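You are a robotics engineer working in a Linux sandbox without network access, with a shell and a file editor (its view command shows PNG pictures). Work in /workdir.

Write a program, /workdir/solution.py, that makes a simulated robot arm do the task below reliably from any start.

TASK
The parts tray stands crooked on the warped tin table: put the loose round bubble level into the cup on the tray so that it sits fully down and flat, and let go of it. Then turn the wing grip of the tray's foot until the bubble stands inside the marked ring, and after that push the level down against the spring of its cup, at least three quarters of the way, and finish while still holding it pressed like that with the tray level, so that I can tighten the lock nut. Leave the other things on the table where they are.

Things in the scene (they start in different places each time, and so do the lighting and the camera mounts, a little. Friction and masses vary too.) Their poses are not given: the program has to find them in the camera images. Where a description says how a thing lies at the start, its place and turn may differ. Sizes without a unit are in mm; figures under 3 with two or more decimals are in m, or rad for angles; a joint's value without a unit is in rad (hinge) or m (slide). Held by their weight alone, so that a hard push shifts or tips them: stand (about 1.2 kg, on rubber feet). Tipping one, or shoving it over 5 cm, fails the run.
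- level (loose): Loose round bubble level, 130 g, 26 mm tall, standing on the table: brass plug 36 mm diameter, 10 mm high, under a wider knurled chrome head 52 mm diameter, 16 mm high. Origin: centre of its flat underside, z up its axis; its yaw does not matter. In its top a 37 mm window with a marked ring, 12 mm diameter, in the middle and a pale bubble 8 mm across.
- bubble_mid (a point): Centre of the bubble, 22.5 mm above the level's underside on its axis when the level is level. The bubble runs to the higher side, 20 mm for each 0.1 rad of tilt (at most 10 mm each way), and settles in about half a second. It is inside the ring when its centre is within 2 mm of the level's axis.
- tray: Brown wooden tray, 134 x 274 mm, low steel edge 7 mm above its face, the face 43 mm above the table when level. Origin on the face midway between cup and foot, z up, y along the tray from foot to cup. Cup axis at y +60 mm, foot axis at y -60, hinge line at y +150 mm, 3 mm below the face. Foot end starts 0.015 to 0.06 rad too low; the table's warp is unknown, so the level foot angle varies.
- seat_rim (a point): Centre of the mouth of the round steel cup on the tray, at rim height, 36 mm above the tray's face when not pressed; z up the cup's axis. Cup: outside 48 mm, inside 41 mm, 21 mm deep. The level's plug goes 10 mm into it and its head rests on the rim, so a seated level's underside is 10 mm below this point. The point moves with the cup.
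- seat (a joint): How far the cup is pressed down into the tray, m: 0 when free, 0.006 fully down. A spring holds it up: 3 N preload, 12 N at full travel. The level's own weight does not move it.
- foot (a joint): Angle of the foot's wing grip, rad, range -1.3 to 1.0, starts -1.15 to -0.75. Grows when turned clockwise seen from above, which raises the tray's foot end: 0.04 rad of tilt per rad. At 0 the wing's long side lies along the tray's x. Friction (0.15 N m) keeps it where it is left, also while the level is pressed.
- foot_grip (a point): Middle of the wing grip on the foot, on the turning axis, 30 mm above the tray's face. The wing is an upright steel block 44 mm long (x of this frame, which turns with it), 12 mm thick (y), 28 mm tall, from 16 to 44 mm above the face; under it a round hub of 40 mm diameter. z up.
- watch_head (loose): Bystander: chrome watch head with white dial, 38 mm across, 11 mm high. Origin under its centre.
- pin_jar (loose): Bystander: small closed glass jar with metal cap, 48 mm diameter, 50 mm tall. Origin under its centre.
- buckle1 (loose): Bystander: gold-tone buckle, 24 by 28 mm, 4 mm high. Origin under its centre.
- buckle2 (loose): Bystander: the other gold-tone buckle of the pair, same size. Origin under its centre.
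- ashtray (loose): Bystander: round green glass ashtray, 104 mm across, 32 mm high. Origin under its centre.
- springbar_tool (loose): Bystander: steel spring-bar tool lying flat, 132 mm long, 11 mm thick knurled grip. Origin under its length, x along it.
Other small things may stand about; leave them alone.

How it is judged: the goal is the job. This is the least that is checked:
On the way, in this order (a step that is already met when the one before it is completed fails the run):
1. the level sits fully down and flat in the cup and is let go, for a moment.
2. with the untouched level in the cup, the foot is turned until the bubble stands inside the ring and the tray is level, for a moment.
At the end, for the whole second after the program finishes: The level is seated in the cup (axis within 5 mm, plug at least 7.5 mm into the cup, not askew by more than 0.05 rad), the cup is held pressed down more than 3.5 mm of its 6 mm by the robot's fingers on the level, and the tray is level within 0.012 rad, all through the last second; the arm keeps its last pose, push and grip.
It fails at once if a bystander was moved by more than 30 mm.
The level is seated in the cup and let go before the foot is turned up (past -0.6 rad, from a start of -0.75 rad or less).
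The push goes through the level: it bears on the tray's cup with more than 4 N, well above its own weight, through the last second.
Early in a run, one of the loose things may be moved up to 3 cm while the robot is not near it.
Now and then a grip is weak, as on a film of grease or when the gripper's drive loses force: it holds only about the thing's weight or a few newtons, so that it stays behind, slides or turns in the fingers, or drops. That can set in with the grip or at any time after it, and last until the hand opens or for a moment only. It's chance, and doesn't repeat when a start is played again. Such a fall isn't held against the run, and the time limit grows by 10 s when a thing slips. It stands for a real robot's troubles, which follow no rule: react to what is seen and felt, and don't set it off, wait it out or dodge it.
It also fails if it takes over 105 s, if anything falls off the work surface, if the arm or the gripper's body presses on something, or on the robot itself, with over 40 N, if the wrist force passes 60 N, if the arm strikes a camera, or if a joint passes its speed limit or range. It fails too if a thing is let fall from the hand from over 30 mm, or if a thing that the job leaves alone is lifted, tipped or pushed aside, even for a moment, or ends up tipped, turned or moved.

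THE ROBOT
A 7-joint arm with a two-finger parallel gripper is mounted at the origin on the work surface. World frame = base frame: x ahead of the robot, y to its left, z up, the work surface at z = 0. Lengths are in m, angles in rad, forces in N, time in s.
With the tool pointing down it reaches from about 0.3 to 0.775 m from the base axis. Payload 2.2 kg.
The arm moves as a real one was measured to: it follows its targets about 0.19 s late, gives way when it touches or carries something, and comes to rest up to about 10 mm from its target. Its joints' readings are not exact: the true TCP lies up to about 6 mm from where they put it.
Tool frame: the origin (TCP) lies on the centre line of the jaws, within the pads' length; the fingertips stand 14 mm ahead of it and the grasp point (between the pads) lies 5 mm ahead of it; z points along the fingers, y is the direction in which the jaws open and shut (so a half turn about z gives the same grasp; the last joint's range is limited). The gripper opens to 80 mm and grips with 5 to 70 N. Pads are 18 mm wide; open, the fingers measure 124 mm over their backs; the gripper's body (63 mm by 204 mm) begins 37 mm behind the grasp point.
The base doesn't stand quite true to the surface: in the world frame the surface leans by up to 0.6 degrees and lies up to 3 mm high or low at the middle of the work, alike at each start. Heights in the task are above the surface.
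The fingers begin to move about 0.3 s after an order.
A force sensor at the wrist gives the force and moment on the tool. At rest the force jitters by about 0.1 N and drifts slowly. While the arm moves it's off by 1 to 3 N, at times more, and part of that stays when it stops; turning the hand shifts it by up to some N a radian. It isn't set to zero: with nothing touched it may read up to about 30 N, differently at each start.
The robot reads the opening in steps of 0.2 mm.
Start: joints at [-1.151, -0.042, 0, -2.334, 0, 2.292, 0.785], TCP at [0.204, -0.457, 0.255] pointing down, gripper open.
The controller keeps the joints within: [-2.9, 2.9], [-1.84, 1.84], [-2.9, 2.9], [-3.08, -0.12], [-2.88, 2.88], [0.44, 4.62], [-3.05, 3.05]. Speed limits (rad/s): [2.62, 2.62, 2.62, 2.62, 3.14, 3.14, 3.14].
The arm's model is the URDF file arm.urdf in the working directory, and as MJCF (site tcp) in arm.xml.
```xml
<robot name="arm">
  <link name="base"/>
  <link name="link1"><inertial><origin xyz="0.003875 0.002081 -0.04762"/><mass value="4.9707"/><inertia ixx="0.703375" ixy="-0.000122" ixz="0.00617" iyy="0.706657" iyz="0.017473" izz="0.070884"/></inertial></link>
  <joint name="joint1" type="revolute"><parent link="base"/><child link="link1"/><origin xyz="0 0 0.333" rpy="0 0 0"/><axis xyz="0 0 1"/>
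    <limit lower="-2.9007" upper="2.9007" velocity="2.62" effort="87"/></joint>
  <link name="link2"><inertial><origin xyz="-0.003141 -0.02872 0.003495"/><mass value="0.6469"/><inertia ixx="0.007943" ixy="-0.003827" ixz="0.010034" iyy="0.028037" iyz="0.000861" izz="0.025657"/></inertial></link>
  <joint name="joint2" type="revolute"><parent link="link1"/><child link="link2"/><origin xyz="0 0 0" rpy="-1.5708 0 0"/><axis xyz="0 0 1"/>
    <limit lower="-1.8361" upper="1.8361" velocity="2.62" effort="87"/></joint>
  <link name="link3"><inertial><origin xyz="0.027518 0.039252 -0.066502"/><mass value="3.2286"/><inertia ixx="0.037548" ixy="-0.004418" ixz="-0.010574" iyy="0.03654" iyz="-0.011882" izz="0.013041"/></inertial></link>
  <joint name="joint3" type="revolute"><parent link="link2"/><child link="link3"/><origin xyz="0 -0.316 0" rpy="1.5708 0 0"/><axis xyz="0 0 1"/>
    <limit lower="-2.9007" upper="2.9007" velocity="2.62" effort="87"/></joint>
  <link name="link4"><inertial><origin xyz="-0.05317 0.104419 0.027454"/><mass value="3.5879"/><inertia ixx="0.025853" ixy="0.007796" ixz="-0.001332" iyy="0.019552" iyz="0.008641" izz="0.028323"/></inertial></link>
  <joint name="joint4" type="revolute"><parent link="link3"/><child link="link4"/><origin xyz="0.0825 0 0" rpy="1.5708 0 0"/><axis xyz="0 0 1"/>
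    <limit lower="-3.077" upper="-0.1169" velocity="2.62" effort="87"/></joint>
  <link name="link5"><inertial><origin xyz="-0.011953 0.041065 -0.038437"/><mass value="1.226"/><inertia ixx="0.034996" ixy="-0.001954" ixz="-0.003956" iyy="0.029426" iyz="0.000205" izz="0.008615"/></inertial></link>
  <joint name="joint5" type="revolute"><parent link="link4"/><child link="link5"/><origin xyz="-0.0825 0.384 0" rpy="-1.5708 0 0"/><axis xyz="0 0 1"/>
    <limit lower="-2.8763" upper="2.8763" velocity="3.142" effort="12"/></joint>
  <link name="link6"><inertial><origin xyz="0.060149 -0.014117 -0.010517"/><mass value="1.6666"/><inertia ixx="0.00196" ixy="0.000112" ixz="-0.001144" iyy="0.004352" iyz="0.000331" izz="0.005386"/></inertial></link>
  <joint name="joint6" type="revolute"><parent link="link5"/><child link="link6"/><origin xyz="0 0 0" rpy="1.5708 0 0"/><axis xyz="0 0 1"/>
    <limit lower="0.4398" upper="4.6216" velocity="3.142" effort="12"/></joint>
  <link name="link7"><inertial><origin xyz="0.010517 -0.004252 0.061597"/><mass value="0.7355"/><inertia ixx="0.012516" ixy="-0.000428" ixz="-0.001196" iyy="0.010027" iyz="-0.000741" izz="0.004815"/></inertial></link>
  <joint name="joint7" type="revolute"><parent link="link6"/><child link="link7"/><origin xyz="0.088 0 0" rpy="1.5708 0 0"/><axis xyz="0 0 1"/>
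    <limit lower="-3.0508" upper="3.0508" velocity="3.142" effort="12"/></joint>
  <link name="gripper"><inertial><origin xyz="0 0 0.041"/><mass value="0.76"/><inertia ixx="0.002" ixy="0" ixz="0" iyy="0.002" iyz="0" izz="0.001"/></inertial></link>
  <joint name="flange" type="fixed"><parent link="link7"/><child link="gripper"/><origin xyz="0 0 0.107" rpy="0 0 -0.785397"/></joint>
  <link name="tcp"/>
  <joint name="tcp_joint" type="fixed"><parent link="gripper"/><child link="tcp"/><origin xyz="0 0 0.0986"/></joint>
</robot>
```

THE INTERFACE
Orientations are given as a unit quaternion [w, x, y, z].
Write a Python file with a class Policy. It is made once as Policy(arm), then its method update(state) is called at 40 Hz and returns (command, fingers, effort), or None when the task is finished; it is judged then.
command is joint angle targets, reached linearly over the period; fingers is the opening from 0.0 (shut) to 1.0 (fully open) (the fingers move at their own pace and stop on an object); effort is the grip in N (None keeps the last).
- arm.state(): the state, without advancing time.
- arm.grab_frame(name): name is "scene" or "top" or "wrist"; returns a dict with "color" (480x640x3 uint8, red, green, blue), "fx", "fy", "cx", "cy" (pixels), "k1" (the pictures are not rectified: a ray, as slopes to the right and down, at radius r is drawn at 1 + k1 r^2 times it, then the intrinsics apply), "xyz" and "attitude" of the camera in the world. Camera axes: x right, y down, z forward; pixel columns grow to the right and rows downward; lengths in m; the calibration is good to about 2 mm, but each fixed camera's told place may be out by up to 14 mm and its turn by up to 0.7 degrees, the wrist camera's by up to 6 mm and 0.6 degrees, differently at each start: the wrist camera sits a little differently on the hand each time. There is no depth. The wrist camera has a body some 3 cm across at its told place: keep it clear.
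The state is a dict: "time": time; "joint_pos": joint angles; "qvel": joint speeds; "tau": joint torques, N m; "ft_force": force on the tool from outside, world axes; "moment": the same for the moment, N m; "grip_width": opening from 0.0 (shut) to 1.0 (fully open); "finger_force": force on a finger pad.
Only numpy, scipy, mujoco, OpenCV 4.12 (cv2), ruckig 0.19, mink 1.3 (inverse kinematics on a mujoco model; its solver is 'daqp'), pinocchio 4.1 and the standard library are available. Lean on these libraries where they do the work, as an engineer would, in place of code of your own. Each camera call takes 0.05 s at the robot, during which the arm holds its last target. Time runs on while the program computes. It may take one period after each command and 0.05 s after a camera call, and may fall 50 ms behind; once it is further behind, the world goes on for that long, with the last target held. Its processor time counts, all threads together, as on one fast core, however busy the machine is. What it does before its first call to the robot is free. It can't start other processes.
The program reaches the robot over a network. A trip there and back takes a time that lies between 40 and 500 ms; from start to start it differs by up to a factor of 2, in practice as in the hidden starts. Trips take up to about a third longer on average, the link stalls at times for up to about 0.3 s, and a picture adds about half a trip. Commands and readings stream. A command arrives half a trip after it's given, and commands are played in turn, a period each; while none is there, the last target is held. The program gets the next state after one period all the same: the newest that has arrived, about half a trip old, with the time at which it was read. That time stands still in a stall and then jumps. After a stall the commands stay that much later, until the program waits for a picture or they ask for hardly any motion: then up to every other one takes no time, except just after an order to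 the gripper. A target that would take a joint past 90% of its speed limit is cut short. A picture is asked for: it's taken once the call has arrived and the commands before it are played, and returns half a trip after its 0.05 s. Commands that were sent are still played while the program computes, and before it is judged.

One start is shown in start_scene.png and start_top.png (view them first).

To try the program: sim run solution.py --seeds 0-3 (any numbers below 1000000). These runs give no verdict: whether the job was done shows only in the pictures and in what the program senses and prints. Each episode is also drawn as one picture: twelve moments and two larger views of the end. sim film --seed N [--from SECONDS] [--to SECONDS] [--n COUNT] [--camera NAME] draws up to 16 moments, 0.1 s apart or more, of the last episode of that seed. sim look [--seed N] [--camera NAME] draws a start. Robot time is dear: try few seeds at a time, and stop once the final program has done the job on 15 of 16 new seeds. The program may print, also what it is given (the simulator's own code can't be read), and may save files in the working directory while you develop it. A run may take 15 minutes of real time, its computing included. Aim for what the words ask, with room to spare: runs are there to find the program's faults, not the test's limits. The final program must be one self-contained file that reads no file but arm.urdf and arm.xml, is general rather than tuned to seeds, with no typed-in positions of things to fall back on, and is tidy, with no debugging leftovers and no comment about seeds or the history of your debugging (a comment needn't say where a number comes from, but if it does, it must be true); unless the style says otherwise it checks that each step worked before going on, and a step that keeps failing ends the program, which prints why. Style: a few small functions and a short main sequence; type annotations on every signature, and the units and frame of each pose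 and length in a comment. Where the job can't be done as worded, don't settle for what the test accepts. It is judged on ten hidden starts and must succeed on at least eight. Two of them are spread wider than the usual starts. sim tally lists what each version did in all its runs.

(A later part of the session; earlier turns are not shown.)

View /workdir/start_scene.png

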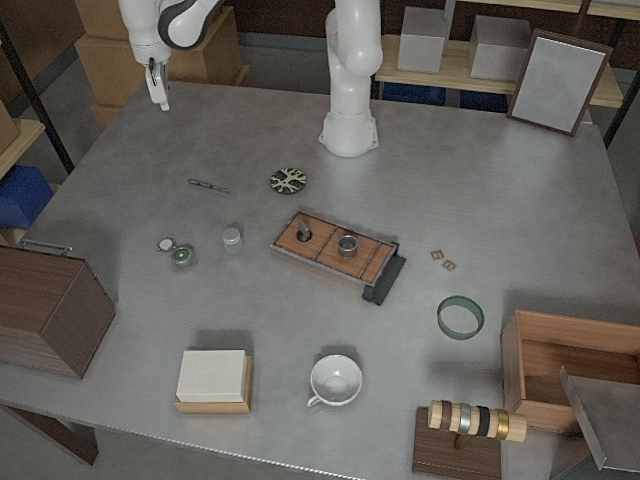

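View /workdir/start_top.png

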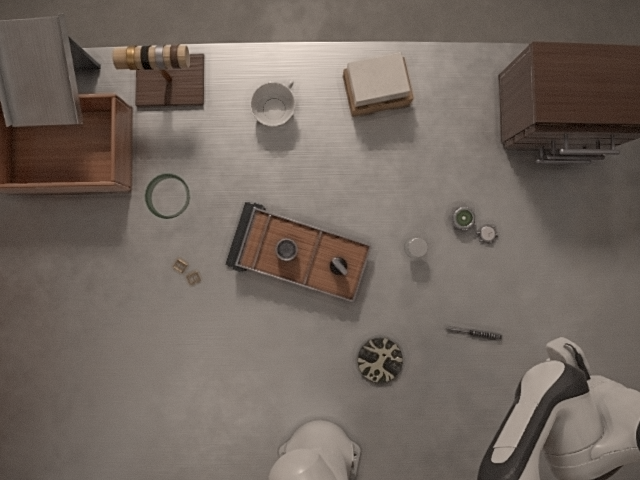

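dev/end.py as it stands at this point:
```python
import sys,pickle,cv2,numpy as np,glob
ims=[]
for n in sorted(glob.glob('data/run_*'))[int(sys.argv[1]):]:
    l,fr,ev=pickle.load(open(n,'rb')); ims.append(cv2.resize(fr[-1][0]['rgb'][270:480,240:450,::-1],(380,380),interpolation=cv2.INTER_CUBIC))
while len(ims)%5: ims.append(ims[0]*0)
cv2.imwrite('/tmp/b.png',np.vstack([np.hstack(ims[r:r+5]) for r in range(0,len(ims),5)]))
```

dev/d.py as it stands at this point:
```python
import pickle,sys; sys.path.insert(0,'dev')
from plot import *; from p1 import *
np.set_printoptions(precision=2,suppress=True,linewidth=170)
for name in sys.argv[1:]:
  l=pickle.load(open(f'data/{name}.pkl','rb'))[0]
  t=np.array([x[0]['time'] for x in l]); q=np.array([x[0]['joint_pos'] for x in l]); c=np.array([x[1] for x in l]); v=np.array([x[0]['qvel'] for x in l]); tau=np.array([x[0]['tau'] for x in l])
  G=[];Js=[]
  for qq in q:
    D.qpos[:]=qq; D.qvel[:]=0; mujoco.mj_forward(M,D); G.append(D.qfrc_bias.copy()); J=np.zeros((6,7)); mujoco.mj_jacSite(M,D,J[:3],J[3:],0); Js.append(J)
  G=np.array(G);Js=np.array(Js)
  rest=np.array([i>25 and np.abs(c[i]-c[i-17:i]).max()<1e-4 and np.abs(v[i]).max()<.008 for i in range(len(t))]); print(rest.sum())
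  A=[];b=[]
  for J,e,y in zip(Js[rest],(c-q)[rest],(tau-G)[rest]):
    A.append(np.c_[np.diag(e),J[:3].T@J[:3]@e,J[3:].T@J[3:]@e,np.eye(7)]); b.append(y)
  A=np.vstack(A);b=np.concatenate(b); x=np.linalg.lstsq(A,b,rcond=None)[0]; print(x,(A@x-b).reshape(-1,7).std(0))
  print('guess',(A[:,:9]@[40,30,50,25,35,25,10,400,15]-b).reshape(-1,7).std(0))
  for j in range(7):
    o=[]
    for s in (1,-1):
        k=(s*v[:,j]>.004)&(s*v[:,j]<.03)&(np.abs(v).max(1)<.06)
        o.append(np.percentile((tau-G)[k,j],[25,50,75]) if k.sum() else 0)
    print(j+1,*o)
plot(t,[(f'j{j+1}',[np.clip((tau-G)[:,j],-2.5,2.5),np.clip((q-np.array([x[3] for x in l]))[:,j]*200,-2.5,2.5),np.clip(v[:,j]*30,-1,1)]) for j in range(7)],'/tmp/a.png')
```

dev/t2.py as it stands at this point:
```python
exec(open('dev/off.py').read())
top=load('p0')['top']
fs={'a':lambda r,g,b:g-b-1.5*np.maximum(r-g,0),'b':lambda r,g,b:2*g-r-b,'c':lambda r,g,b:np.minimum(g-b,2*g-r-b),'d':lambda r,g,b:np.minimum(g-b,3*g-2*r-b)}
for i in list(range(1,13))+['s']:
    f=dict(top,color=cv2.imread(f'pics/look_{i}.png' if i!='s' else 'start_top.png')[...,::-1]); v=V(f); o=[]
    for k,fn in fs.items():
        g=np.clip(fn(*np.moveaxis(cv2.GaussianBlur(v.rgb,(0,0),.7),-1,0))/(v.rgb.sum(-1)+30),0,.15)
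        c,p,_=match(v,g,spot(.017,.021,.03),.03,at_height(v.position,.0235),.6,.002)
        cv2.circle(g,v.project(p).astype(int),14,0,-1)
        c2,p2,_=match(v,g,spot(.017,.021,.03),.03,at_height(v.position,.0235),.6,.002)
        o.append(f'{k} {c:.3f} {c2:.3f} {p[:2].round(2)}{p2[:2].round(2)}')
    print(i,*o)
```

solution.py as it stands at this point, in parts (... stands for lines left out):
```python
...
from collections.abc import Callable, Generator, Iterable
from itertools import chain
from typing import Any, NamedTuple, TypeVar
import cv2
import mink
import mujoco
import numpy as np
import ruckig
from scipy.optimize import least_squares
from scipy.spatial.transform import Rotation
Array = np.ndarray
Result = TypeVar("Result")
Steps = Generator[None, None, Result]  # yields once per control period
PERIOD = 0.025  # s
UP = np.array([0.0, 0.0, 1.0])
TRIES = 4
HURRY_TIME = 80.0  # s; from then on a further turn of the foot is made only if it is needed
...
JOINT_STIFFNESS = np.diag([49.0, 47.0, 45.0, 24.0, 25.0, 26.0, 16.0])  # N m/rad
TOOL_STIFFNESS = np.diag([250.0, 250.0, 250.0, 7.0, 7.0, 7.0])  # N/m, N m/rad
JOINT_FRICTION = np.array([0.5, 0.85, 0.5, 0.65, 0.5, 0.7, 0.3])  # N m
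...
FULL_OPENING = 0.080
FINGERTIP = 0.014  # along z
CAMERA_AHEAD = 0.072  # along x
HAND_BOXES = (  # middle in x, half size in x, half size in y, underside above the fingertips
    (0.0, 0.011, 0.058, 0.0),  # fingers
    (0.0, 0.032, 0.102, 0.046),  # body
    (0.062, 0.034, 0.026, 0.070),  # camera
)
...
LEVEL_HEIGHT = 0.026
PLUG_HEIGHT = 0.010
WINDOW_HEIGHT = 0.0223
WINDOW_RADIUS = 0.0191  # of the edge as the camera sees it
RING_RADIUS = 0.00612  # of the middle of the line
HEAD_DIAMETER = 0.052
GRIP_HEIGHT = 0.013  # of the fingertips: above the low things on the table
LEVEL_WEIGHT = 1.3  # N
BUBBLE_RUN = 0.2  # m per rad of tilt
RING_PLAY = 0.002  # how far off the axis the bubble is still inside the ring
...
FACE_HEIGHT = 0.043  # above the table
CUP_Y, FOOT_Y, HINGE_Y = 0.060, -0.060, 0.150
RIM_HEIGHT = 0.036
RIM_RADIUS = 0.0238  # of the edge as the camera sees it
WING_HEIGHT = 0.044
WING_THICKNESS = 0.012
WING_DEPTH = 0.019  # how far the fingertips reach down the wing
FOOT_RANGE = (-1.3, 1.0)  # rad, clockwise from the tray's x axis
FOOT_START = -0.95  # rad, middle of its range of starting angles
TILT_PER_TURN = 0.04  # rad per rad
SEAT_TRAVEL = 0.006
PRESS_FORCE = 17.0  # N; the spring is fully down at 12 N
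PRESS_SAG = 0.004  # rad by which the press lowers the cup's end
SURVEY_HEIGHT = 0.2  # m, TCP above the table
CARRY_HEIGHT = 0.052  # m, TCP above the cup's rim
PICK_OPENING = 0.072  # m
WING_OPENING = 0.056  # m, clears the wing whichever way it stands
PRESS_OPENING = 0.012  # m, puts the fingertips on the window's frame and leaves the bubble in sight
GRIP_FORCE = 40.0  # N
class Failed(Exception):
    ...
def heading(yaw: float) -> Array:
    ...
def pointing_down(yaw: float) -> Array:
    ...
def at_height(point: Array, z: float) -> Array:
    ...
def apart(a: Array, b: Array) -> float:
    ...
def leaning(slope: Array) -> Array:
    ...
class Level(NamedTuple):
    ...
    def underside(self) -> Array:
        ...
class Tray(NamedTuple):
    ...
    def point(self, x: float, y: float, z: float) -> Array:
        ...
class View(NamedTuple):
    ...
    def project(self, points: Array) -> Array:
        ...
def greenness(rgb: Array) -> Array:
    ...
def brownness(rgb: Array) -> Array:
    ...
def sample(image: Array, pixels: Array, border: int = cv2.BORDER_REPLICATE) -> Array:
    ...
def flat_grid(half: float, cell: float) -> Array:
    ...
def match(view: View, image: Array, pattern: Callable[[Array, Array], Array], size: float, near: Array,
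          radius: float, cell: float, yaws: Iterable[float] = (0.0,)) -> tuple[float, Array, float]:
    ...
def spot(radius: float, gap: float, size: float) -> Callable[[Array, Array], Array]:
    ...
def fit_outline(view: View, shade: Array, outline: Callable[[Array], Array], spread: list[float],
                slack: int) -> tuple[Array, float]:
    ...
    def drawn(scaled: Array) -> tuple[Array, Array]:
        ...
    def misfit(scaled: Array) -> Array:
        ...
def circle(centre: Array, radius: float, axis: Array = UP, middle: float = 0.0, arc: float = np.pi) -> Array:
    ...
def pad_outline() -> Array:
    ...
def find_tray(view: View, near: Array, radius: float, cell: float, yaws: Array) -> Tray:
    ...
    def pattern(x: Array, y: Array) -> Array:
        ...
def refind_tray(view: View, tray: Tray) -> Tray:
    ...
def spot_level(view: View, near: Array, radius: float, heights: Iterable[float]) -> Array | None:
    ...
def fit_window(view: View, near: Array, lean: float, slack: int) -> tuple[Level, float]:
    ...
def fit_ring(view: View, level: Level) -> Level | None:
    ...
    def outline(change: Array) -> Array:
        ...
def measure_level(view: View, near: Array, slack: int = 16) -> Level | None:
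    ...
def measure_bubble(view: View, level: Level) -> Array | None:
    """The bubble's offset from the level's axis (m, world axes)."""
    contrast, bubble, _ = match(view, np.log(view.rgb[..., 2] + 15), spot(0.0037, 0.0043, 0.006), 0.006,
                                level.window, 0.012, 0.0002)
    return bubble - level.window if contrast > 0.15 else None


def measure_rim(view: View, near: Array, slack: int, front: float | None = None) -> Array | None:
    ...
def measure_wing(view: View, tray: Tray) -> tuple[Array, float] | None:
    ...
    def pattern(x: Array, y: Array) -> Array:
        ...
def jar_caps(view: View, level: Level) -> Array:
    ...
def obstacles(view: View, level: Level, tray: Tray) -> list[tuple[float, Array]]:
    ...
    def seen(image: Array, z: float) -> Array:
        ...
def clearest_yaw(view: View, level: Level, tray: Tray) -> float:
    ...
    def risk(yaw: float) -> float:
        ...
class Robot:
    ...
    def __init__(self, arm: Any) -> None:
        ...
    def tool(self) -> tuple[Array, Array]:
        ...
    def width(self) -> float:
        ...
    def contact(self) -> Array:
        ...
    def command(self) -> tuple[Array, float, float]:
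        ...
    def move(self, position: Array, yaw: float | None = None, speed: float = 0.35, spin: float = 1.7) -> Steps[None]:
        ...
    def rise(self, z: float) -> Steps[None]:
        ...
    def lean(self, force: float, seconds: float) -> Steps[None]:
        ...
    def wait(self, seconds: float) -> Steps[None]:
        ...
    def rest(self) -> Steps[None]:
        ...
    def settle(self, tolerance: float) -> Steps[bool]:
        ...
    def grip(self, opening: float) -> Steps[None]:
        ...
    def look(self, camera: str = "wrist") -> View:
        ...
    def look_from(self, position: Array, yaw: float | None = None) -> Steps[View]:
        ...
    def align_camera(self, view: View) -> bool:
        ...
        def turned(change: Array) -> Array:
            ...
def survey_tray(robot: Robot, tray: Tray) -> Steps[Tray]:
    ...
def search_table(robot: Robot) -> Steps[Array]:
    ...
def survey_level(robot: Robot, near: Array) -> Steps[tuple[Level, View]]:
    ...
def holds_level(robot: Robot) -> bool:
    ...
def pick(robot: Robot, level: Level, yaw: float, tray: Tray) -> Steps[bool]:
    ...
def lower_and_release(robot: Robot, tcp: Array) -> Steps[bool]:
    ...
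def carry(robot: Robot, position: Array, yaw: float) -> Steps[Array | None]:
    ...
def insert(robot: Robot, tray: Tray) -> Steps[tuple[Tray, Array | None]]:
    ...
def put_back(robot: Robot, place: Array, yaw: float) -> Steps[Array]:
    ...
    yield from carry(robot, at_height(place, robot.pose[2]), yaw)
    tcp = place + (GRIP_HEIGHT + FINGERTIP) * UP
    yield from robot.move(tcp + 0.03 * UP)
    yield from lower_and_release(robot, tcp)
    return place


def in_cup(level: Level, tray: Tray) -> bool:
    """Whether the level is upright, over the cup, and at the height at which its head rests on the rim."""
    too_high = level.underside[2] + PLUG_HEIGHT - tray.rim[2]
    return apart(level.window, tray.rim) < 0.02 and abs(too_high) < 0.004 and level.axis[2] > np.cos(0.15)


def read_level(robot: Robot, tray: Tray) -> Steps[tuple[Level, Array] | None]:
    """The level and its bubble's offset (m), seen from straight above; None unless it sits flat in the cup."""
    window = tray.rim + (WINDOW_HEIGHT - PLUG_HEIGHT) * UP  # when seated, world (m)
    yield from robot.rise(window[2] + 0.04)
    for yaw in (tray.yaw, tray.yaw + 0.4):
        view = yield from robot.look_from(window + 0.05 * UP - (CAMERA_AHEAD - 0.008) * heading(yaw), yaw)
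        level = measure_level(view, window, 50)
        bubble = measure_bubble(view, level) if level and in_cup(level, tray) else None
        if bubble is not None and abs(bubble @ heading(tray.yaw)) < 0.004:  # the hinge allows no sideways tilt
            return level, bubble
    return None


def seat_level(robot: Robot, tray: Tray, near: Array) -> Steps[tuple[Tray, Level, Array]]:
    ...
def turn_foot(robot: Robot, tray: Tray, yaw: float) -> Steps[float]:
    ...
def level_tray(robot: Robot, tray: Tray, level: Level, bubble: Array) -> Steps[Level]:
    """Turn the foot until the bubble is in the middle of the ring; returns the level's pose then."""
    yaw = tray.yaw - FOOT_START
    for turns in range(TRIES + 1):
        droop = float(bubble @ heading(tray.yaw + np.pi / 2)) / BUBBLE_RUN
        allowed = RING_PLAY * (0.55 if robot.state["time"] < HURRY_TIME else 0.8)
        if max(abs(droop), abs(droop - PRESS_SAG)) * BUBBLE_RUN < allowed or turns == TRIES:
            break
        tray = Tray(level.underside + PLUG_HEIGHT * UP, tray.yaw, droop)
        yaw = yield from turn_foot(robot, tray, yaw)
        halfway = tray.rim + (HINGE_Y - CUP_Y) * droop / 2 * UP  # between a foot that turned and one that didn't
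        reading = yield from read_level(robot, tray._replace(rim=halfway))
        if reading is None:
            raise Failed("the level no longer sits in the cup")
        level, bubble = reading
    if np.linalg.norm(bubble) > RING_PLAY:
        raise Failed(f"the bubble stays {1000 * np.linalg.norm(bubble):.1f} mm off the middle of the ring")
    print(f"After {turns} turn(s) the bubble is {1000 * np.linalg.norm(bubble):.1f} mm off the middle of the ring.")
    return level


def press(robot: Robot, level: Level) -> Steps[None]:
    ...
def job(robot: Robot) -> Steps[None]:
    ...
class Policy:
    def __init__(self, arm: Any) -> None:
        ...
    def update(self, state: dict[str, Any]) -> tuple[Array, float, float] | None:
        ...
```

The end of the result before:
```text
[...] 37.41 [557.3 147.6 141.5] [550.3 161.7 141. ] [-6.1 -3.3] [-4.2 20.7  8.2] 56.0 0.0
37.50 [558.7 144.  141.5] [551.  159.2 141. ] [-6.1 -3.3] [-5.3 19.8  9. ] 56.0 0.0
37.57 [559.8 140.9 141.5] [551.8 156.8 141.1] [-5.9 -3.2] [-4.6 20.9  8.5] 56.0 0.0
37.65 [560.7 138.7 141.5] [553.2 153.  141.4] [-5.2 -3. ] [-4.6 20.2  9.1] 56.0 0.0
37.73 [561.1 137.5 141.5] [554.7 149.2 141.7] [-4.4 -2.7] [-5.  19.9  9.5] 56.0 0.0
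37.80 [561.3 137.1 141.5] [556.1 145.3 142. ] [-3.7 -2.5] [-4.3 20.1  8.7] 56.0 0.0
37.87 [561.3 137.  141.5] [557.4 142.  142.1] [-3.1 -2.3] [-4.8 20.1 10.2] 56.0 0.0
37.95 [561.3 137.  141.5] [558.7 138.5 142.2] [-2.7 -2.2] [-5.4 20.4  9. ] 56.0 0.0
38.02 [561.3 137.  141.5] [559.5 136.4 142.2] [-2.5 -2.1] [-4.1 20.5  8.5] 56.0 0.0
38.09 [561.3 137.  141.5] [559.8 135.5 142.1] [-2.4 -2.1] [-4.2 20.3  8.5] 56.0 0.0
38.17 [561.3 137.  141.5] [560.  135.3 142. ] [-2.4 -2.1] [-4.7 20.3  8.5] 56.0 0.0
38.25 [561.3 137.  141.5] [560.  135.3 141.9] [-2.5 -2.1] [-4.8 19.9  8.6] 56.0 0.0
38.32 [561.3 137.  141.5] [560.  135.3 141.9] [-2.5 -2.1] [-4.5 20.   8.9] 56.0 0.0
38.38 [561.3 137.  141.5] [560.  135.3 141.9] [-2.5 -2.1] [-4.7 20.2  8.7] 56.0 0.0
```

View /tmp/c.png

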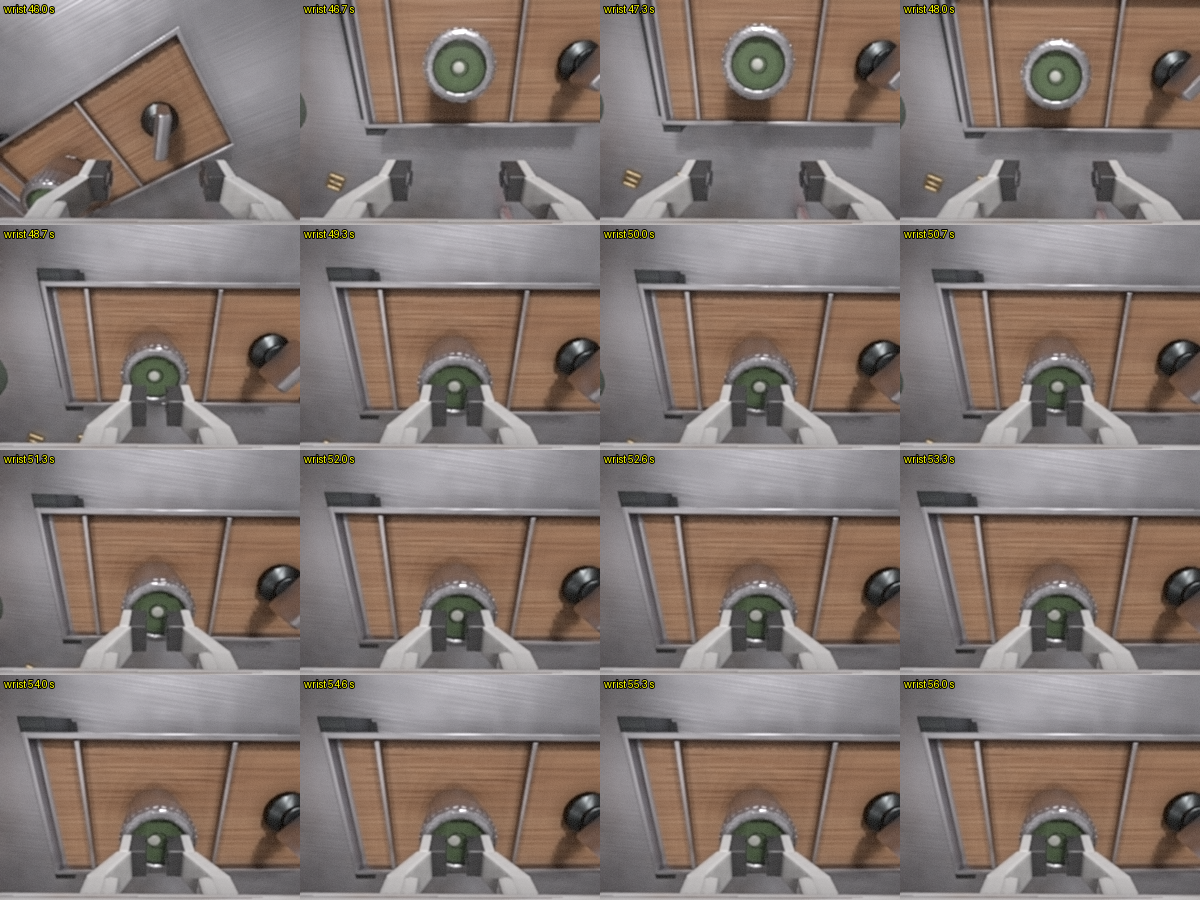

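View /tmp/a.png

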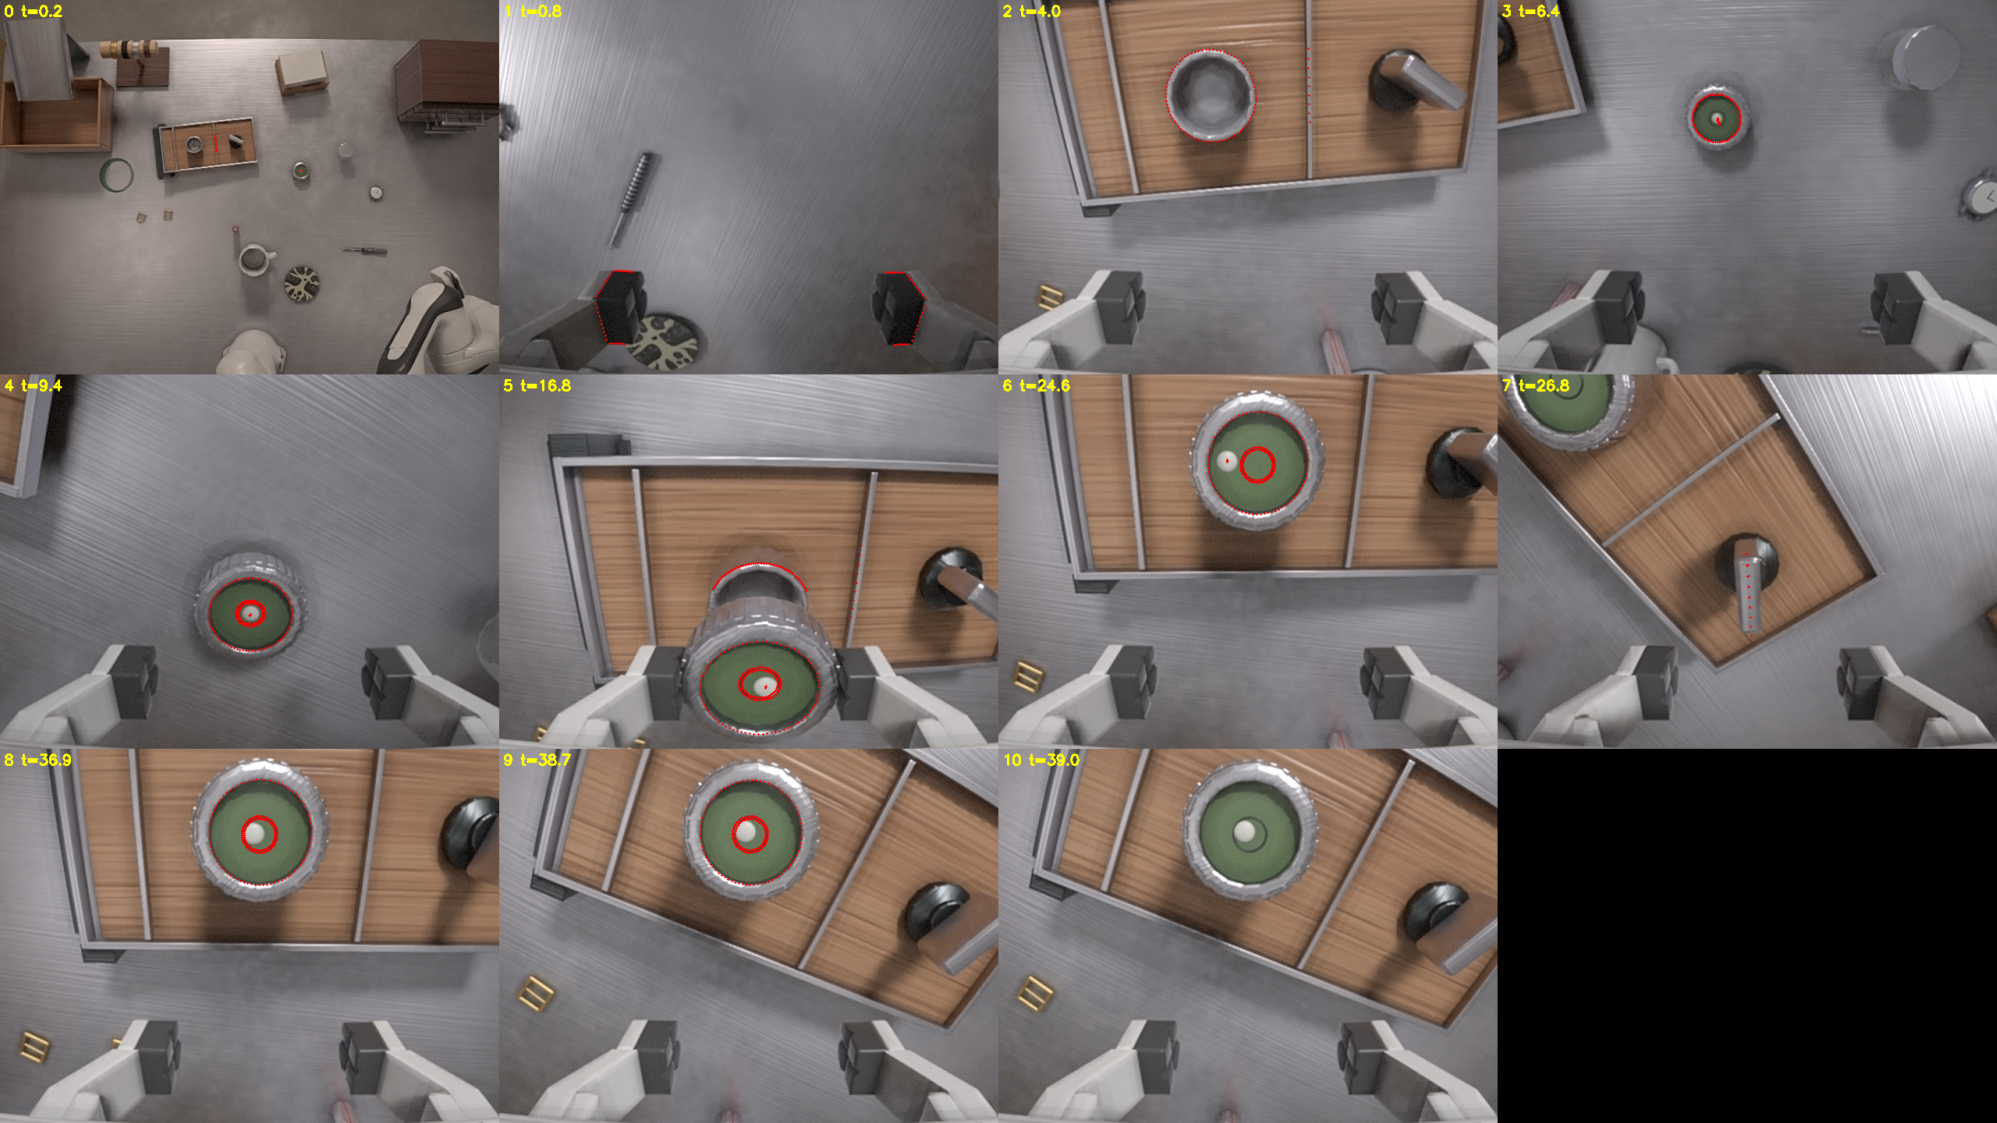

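```bash
cd /workdir; python - <<'E'
exec(open('dev/ed.py').read())
between("def in_cup(","    window = tray.rim + (WINDOW",'''def in_cup(level: Level, tray: Tray, play: float) -> bool:
    """Whether the level is upright, over the cup, and within `play` (m) of resting its head on the rim."""
    too_high = level.underside[2] + PLUG_HEIGHT - tray.rim[2]
    return apart(level.window, tray.rim) < 0.02 and abs(too_high) < play and level.axis[2] > np.cos(0.15)


def read_level(robot: Robot, tray: Tray, play: float = 0.0045) -> Steps[tuple[Level, Array] | None]:
    """The level and its bubble's offset (m), seen from straight above; None unless it sits flat in the cup."""
''')
rep("in_cup(level, tray) else","in_cup(level, tray, play) else")
between("        halfway = ","        if reading is None:\n            raise","        reading = yield from read_level(robot, tray, 0.012)  # the cup has risen by a few mm\n")
rep("level.window, 0.012, 0.0002)","level.window, 0.013, 0.0002)")
save()
E
cat > dev/exp_tail.py <<'E'

_press=press
def press(robot, level):
    touch = level.window + (LEVEL_HEIGHT - WINDOW_HEIGHT + FINGERTIP) * UP; Y=heading(robot.pose[3]+np.pi/2)
    for op,dy in ((.012,0),(.012,.003),(.012,-.003),(.008,0)):
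        robot.opening=op
        yield from robot.move(touch+dy*Y+.012*UP); yield from robot.move(touch+dy*Y+.004*UP,speed=.06); yield from robot.settle(.001); yield from robot.grip(op)
        robot.look('scene');robot.look('scene');robot.look(); f0=robot.free_force
        yield from robot.move(touch+dy*Y-.006*UP,speed=.02); yield from robot.lean(17,1); yield from robot.rest(); yield from robot.wait(.6)
        robot.look('scene');robot.look('scene');robot.look(); _say('pressed',robot.free_force-f0,_f(robot.tool()[0]),_f(robot.tool()[1][:2,2]))
        yield from robot.lean(0,.5)
E
cat solution.py dev/dbg_tail.py dev/exp_tail.py > dev/dbg_e.py; sim run dev/dbg_e.py --seeds 5008 | grep -v -e 'grip ->' | tail -28
cat > dev/t12.py <<'E'
import pickle,cv2,numpy as np,glob
l,fr,ev=pickle.load(open(sorted(glob.glob('data/run_*'))[-1],'rb')); fr=[f[0] for f in fr[-25:-1]]
W=[cv2.resize(fr[i]['rgb'][290:480,240:430,::-1],(480,480),interpolation=cv2.INTER_CUBIC) for i in (2,8,14,20,5,11,17,23)]
S=[cv2.resize(fr[i]['rgb'][190:340,260:500,::-1],(960,600),interpolation=cv2.INTER_CUBIC) for i in (0,3)]
cv2.imwrite('/tmp/a.png',np.vstack([np.hstack(W[:4]),np.hstack(W[4:]),np.hstack(S)]))
E
python dev/t12.py
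```

View /tmp/a.png

```text
     16.8 measure_bubble [-0.8 -2.   0. ] [0.787]
     19.9 settle -> True tcp [616.4 170.2 107.5] err [ 0.1  0.1 -0.4] F [ 0.5  0.3 -0.3] w 50.5
     22.5 lower_and_release -> True tcp [613.2 169.9  89.3] err [-3.2 -0.2 -2.6] F [0.3 0.2 1.1] w 72.1
     22.5 insert -> (T[617.1 170.4  75.9] yaw 0.16 droop 0.000, [617.1 170.4  75.9]) tcp [613.2 169.9  89.3] err [-3.2 -0.2 -2.6] F [0.3 0.2 1.1] w 72.1
     24.7 measure_level L[614.9 170.9  88.7] ax[-0. -0.] [1.0, 1.0]
     24.7 measure_bubble [-0.6 11.8  0. ] [0.656]
     26.9 measure_wing ([631.9  53.1  77.4], 1.178) [0.345, 0.343]
     30.0 settle -> True tcp [631.5  53.1  72.5] err [-0.4 -0.1  0.1] F [ 0.1 -0.1 -0.2] w 56.0
     35.5 turn_foot -> -0.290 tcp [631.7  52.2  84.3] err [-0.2 -0.9 -0.4] F [ 0.7 -0.8 -0.3] w 56.0
     38.1 measure_level L[615.  173.2  95. ] ax[-0.  0.] [1.0, 1.0]
     38.1 measure_bubble [0.  1.8 0. ] [0.688]
     40.0 measure_wing ([633.9  51.1  89.6], -0.242) [0.368, 0.372]
     41.9 settle -> True tcp [633.7  50.6  83.2] err [-0.3 -0.4 -1.4] F [0.2 0.2 0.6] w 56.0
     45.6 turn_foot -> -0.464 tcp [634.   50.3  85.3] err [ 0.  -0.7 -1.2] F [ 0.3 -0.1  0.1] w 56.0
     48.3 measure_level L[615.1 172.8  95. ] ax[-0.  0.] [1.0, 1.0]
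     48.3 measure_bubble [0.4 0.6 0. ] [0.704]
    After 2 turn(s) the bubble is 0.7 mm off the middle of the ring.
     50.6 settle -> True tcp [615.6 172.3 116.5] err [ 0.5 -0.6 -0.2] F [-0.6 -0.4 -0.1] w 12.1
     55.5 pressed [ 2.1 -1.3 20.2] [615.1 172.2 103.5] [-1.3  0.2]
     57.3 settle -> False tcp [616.8 176.8 116.5] err [ 2.2  1.  -0.3] F [ -2.    1.8 -20. ] w 12.1
     62.3 pressed [ 2.5 -1.4 19.9] [616.4 176.6 103.5] [-1.1  0.6]
     64.2 settle -> False tcp [616.4 170.2 115.8] err [ 0.8  0.3 -1. ] F [ -2.2   1.1 -20. ] w 12.1
     69.1 pressed [ 1.6 -0.3 19.9] [615.9 169.5 103.3] [-2.2  0.3]
     70.9 settle -> False tcp [615.8 173.5 116.4] err [ 0.6  0.6 -0.4] F [ -1.9   0.4 -20.1] w 8.0
     75.9 pressed [ 2.  -1.3 19.8] [615.2 173.1 103.4] [-2.4  0.3]
    data/run_17992217009.pkl
seed 5008 drawn, picture: /workdir/pics/film_42_5008.png
1 run
```

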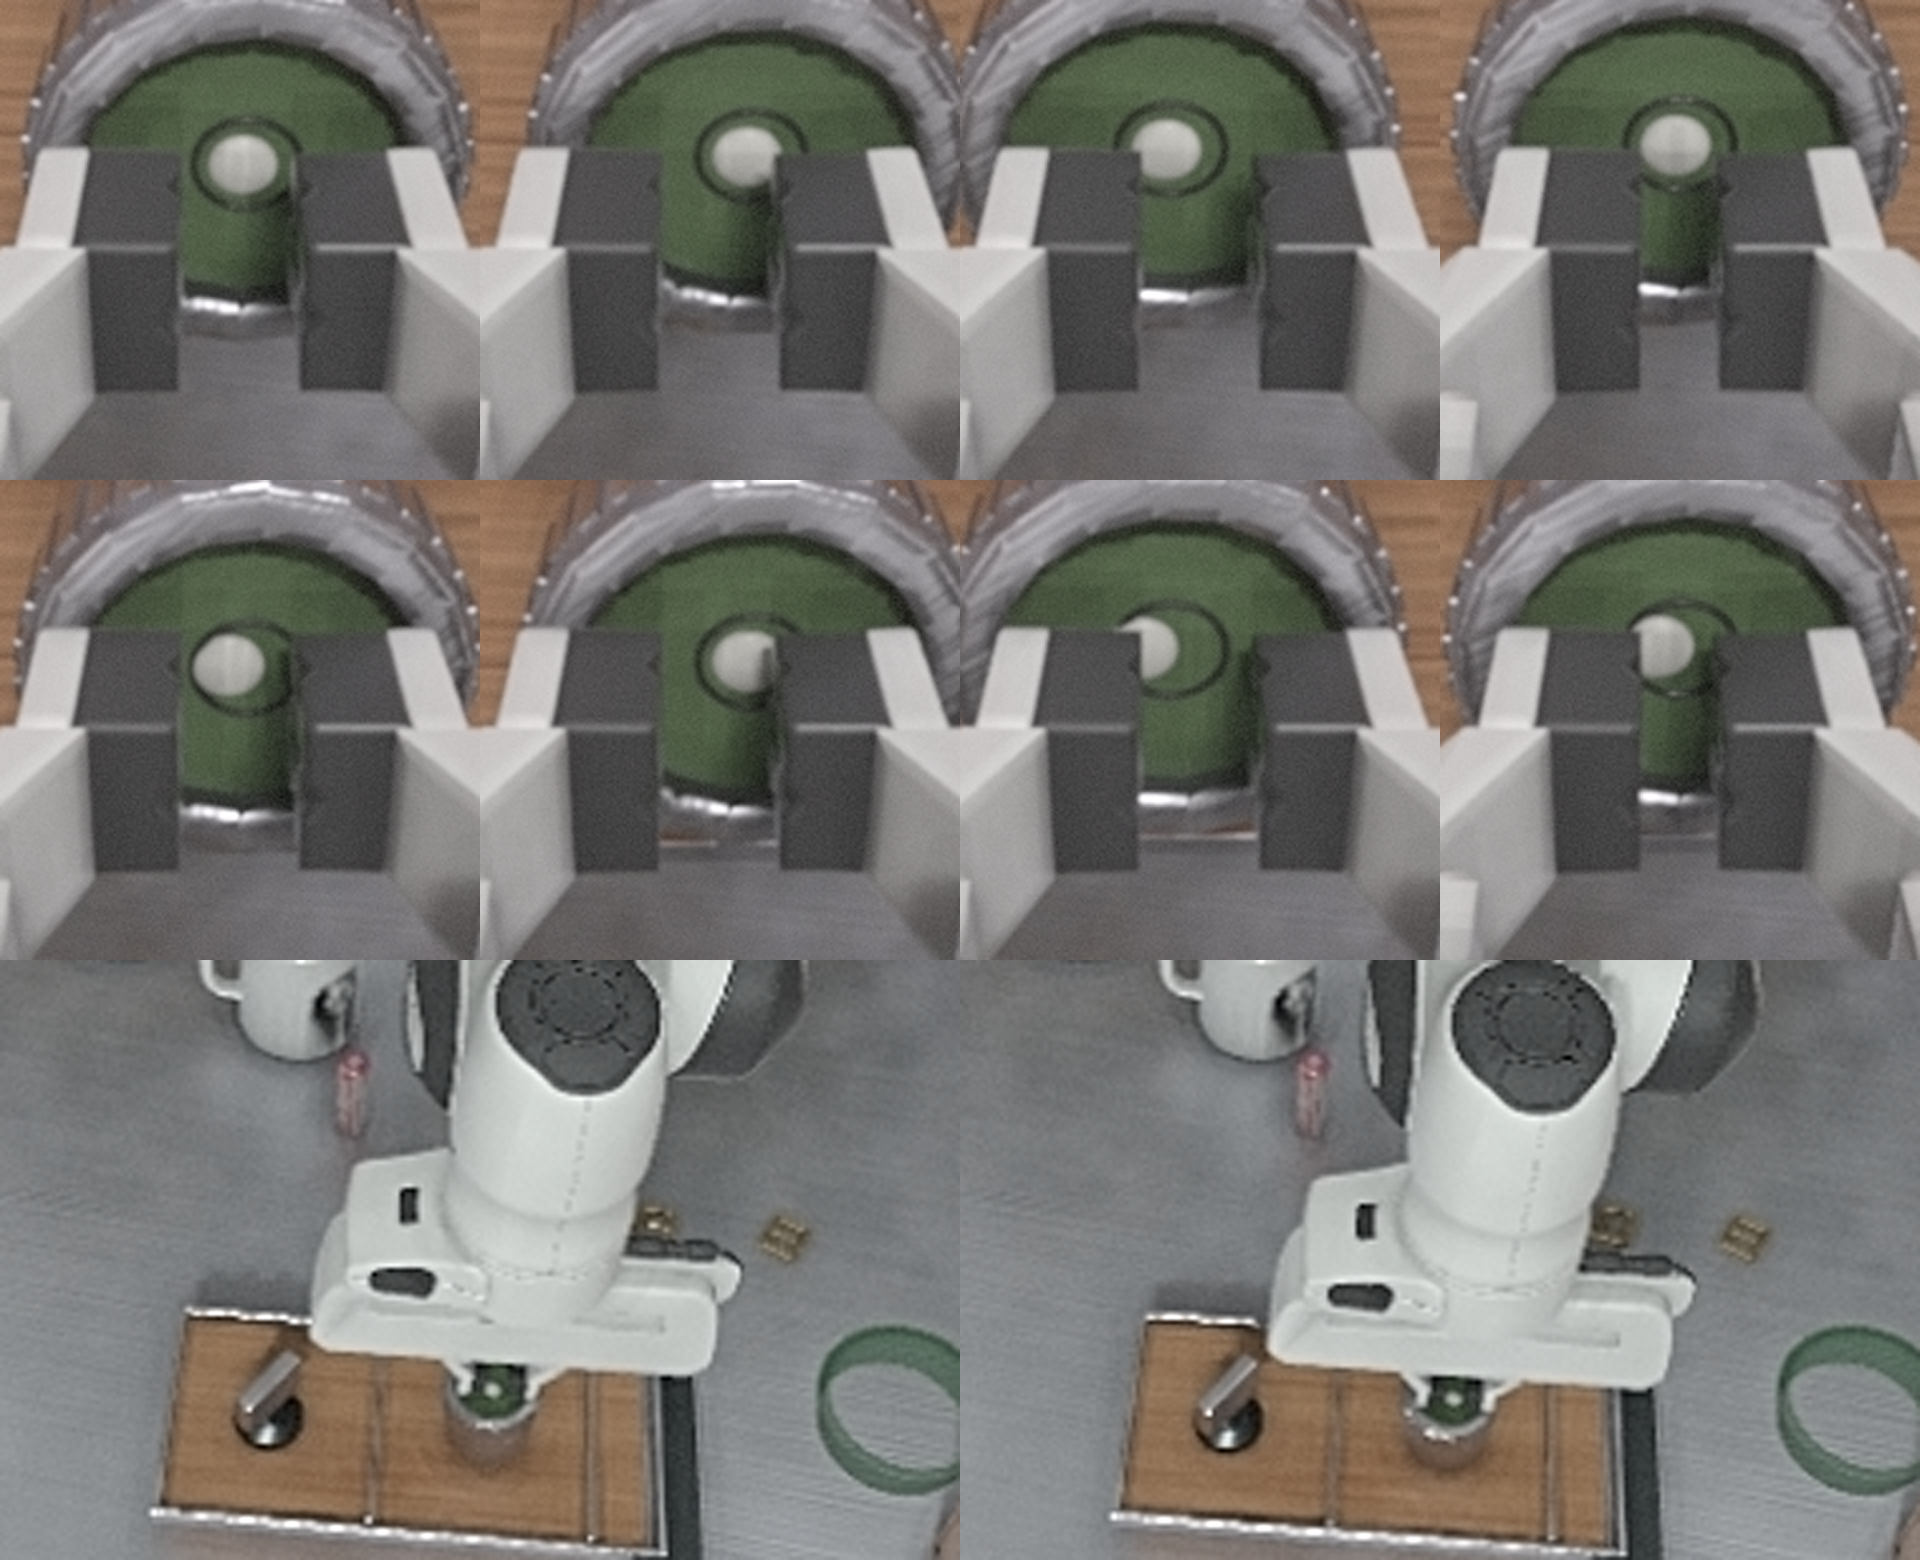

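```bash
cd /workdir; cat > dev/t13.py <<'E'
exec(open('dev/off.py').read())
import glob
np.set_printoptions(precision=2)
l,fr,ev=pickle.load(open(sorted(glob.glob('data/run_*'))[-1],'rb')); fr=[f[0] for f in fr[-25:-1]]
v=View(**fr[0]); g=lambda i:cv2.GaussianBlur((fr[i]['rgb'].astype(np.float32)+fr[i+1]['rgb']).mean(-1)/2,(0,0),1)
T=Tray(np.array([.615,.173,.081]),.16); k=np.linalg.norm(v.project(T.point(.06,0,0)-.001*UP)-v.project(T.point(.06,0,0))); print('px/mm',k)
pts={'foot corner':(299,328),'wing':(327,300),'mid':(353,330),'div':(408,334),'hinge corner':(423,337),'stand':(433,325),'ashtray':(468,300)}
for i in (0,6,12,18):
    a,b=g(i),g(i+3); o=[]
    for n,(u,w) in pts.items():
        M=np.array([[1,0,u-9],[0,1,w-9]],np.float32); _,M=cv2.findTransformECC(a[w-9:w+10,u-9:u+10].copy(),b,M,cv2.MOTION_TRANSLATION,(3,100,1e-6),None,1)
        o.append(f'{n} {(M[:,2]-[u-9,w-9])/k}')
    print(*o)
E
python dev/t13.py
```

```text
px/mm 0.22040017404050738
foot corner [-0.37  3.12] wing [-0.05  3.86] mid [4.55 2.77] div [-0.24  0.03] hinge corner [-0.42  0.08] stand [-0.02  2.47] ashtray [ 0.04 -0.04]
foot corner [0.27 3.28] wing [-0.15  3.36] mid [2.97 2.71] div [-0.26  0.14] hinge corner [-0.31  0.14] stand [-0.09  2.26] ashtray [-0.07  0.12]
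foot corner [0.12 3.08] wing [-0.37  4.03] mid [4.98 2.95] div [-0.4   0.62] hinge corner [-0.53  0.3 ] stand [-0.15  4.08] ashtray [0.03 0.01]
foot corner [-0.45  3.43] wing [-0.21  3.85] mid [3.85 2.89] div [-0.25 -0.06] hinge corner [-0.56  0.19] stand [-0.06  2.4 ] ashtray [ 0.01 -0.17]
```

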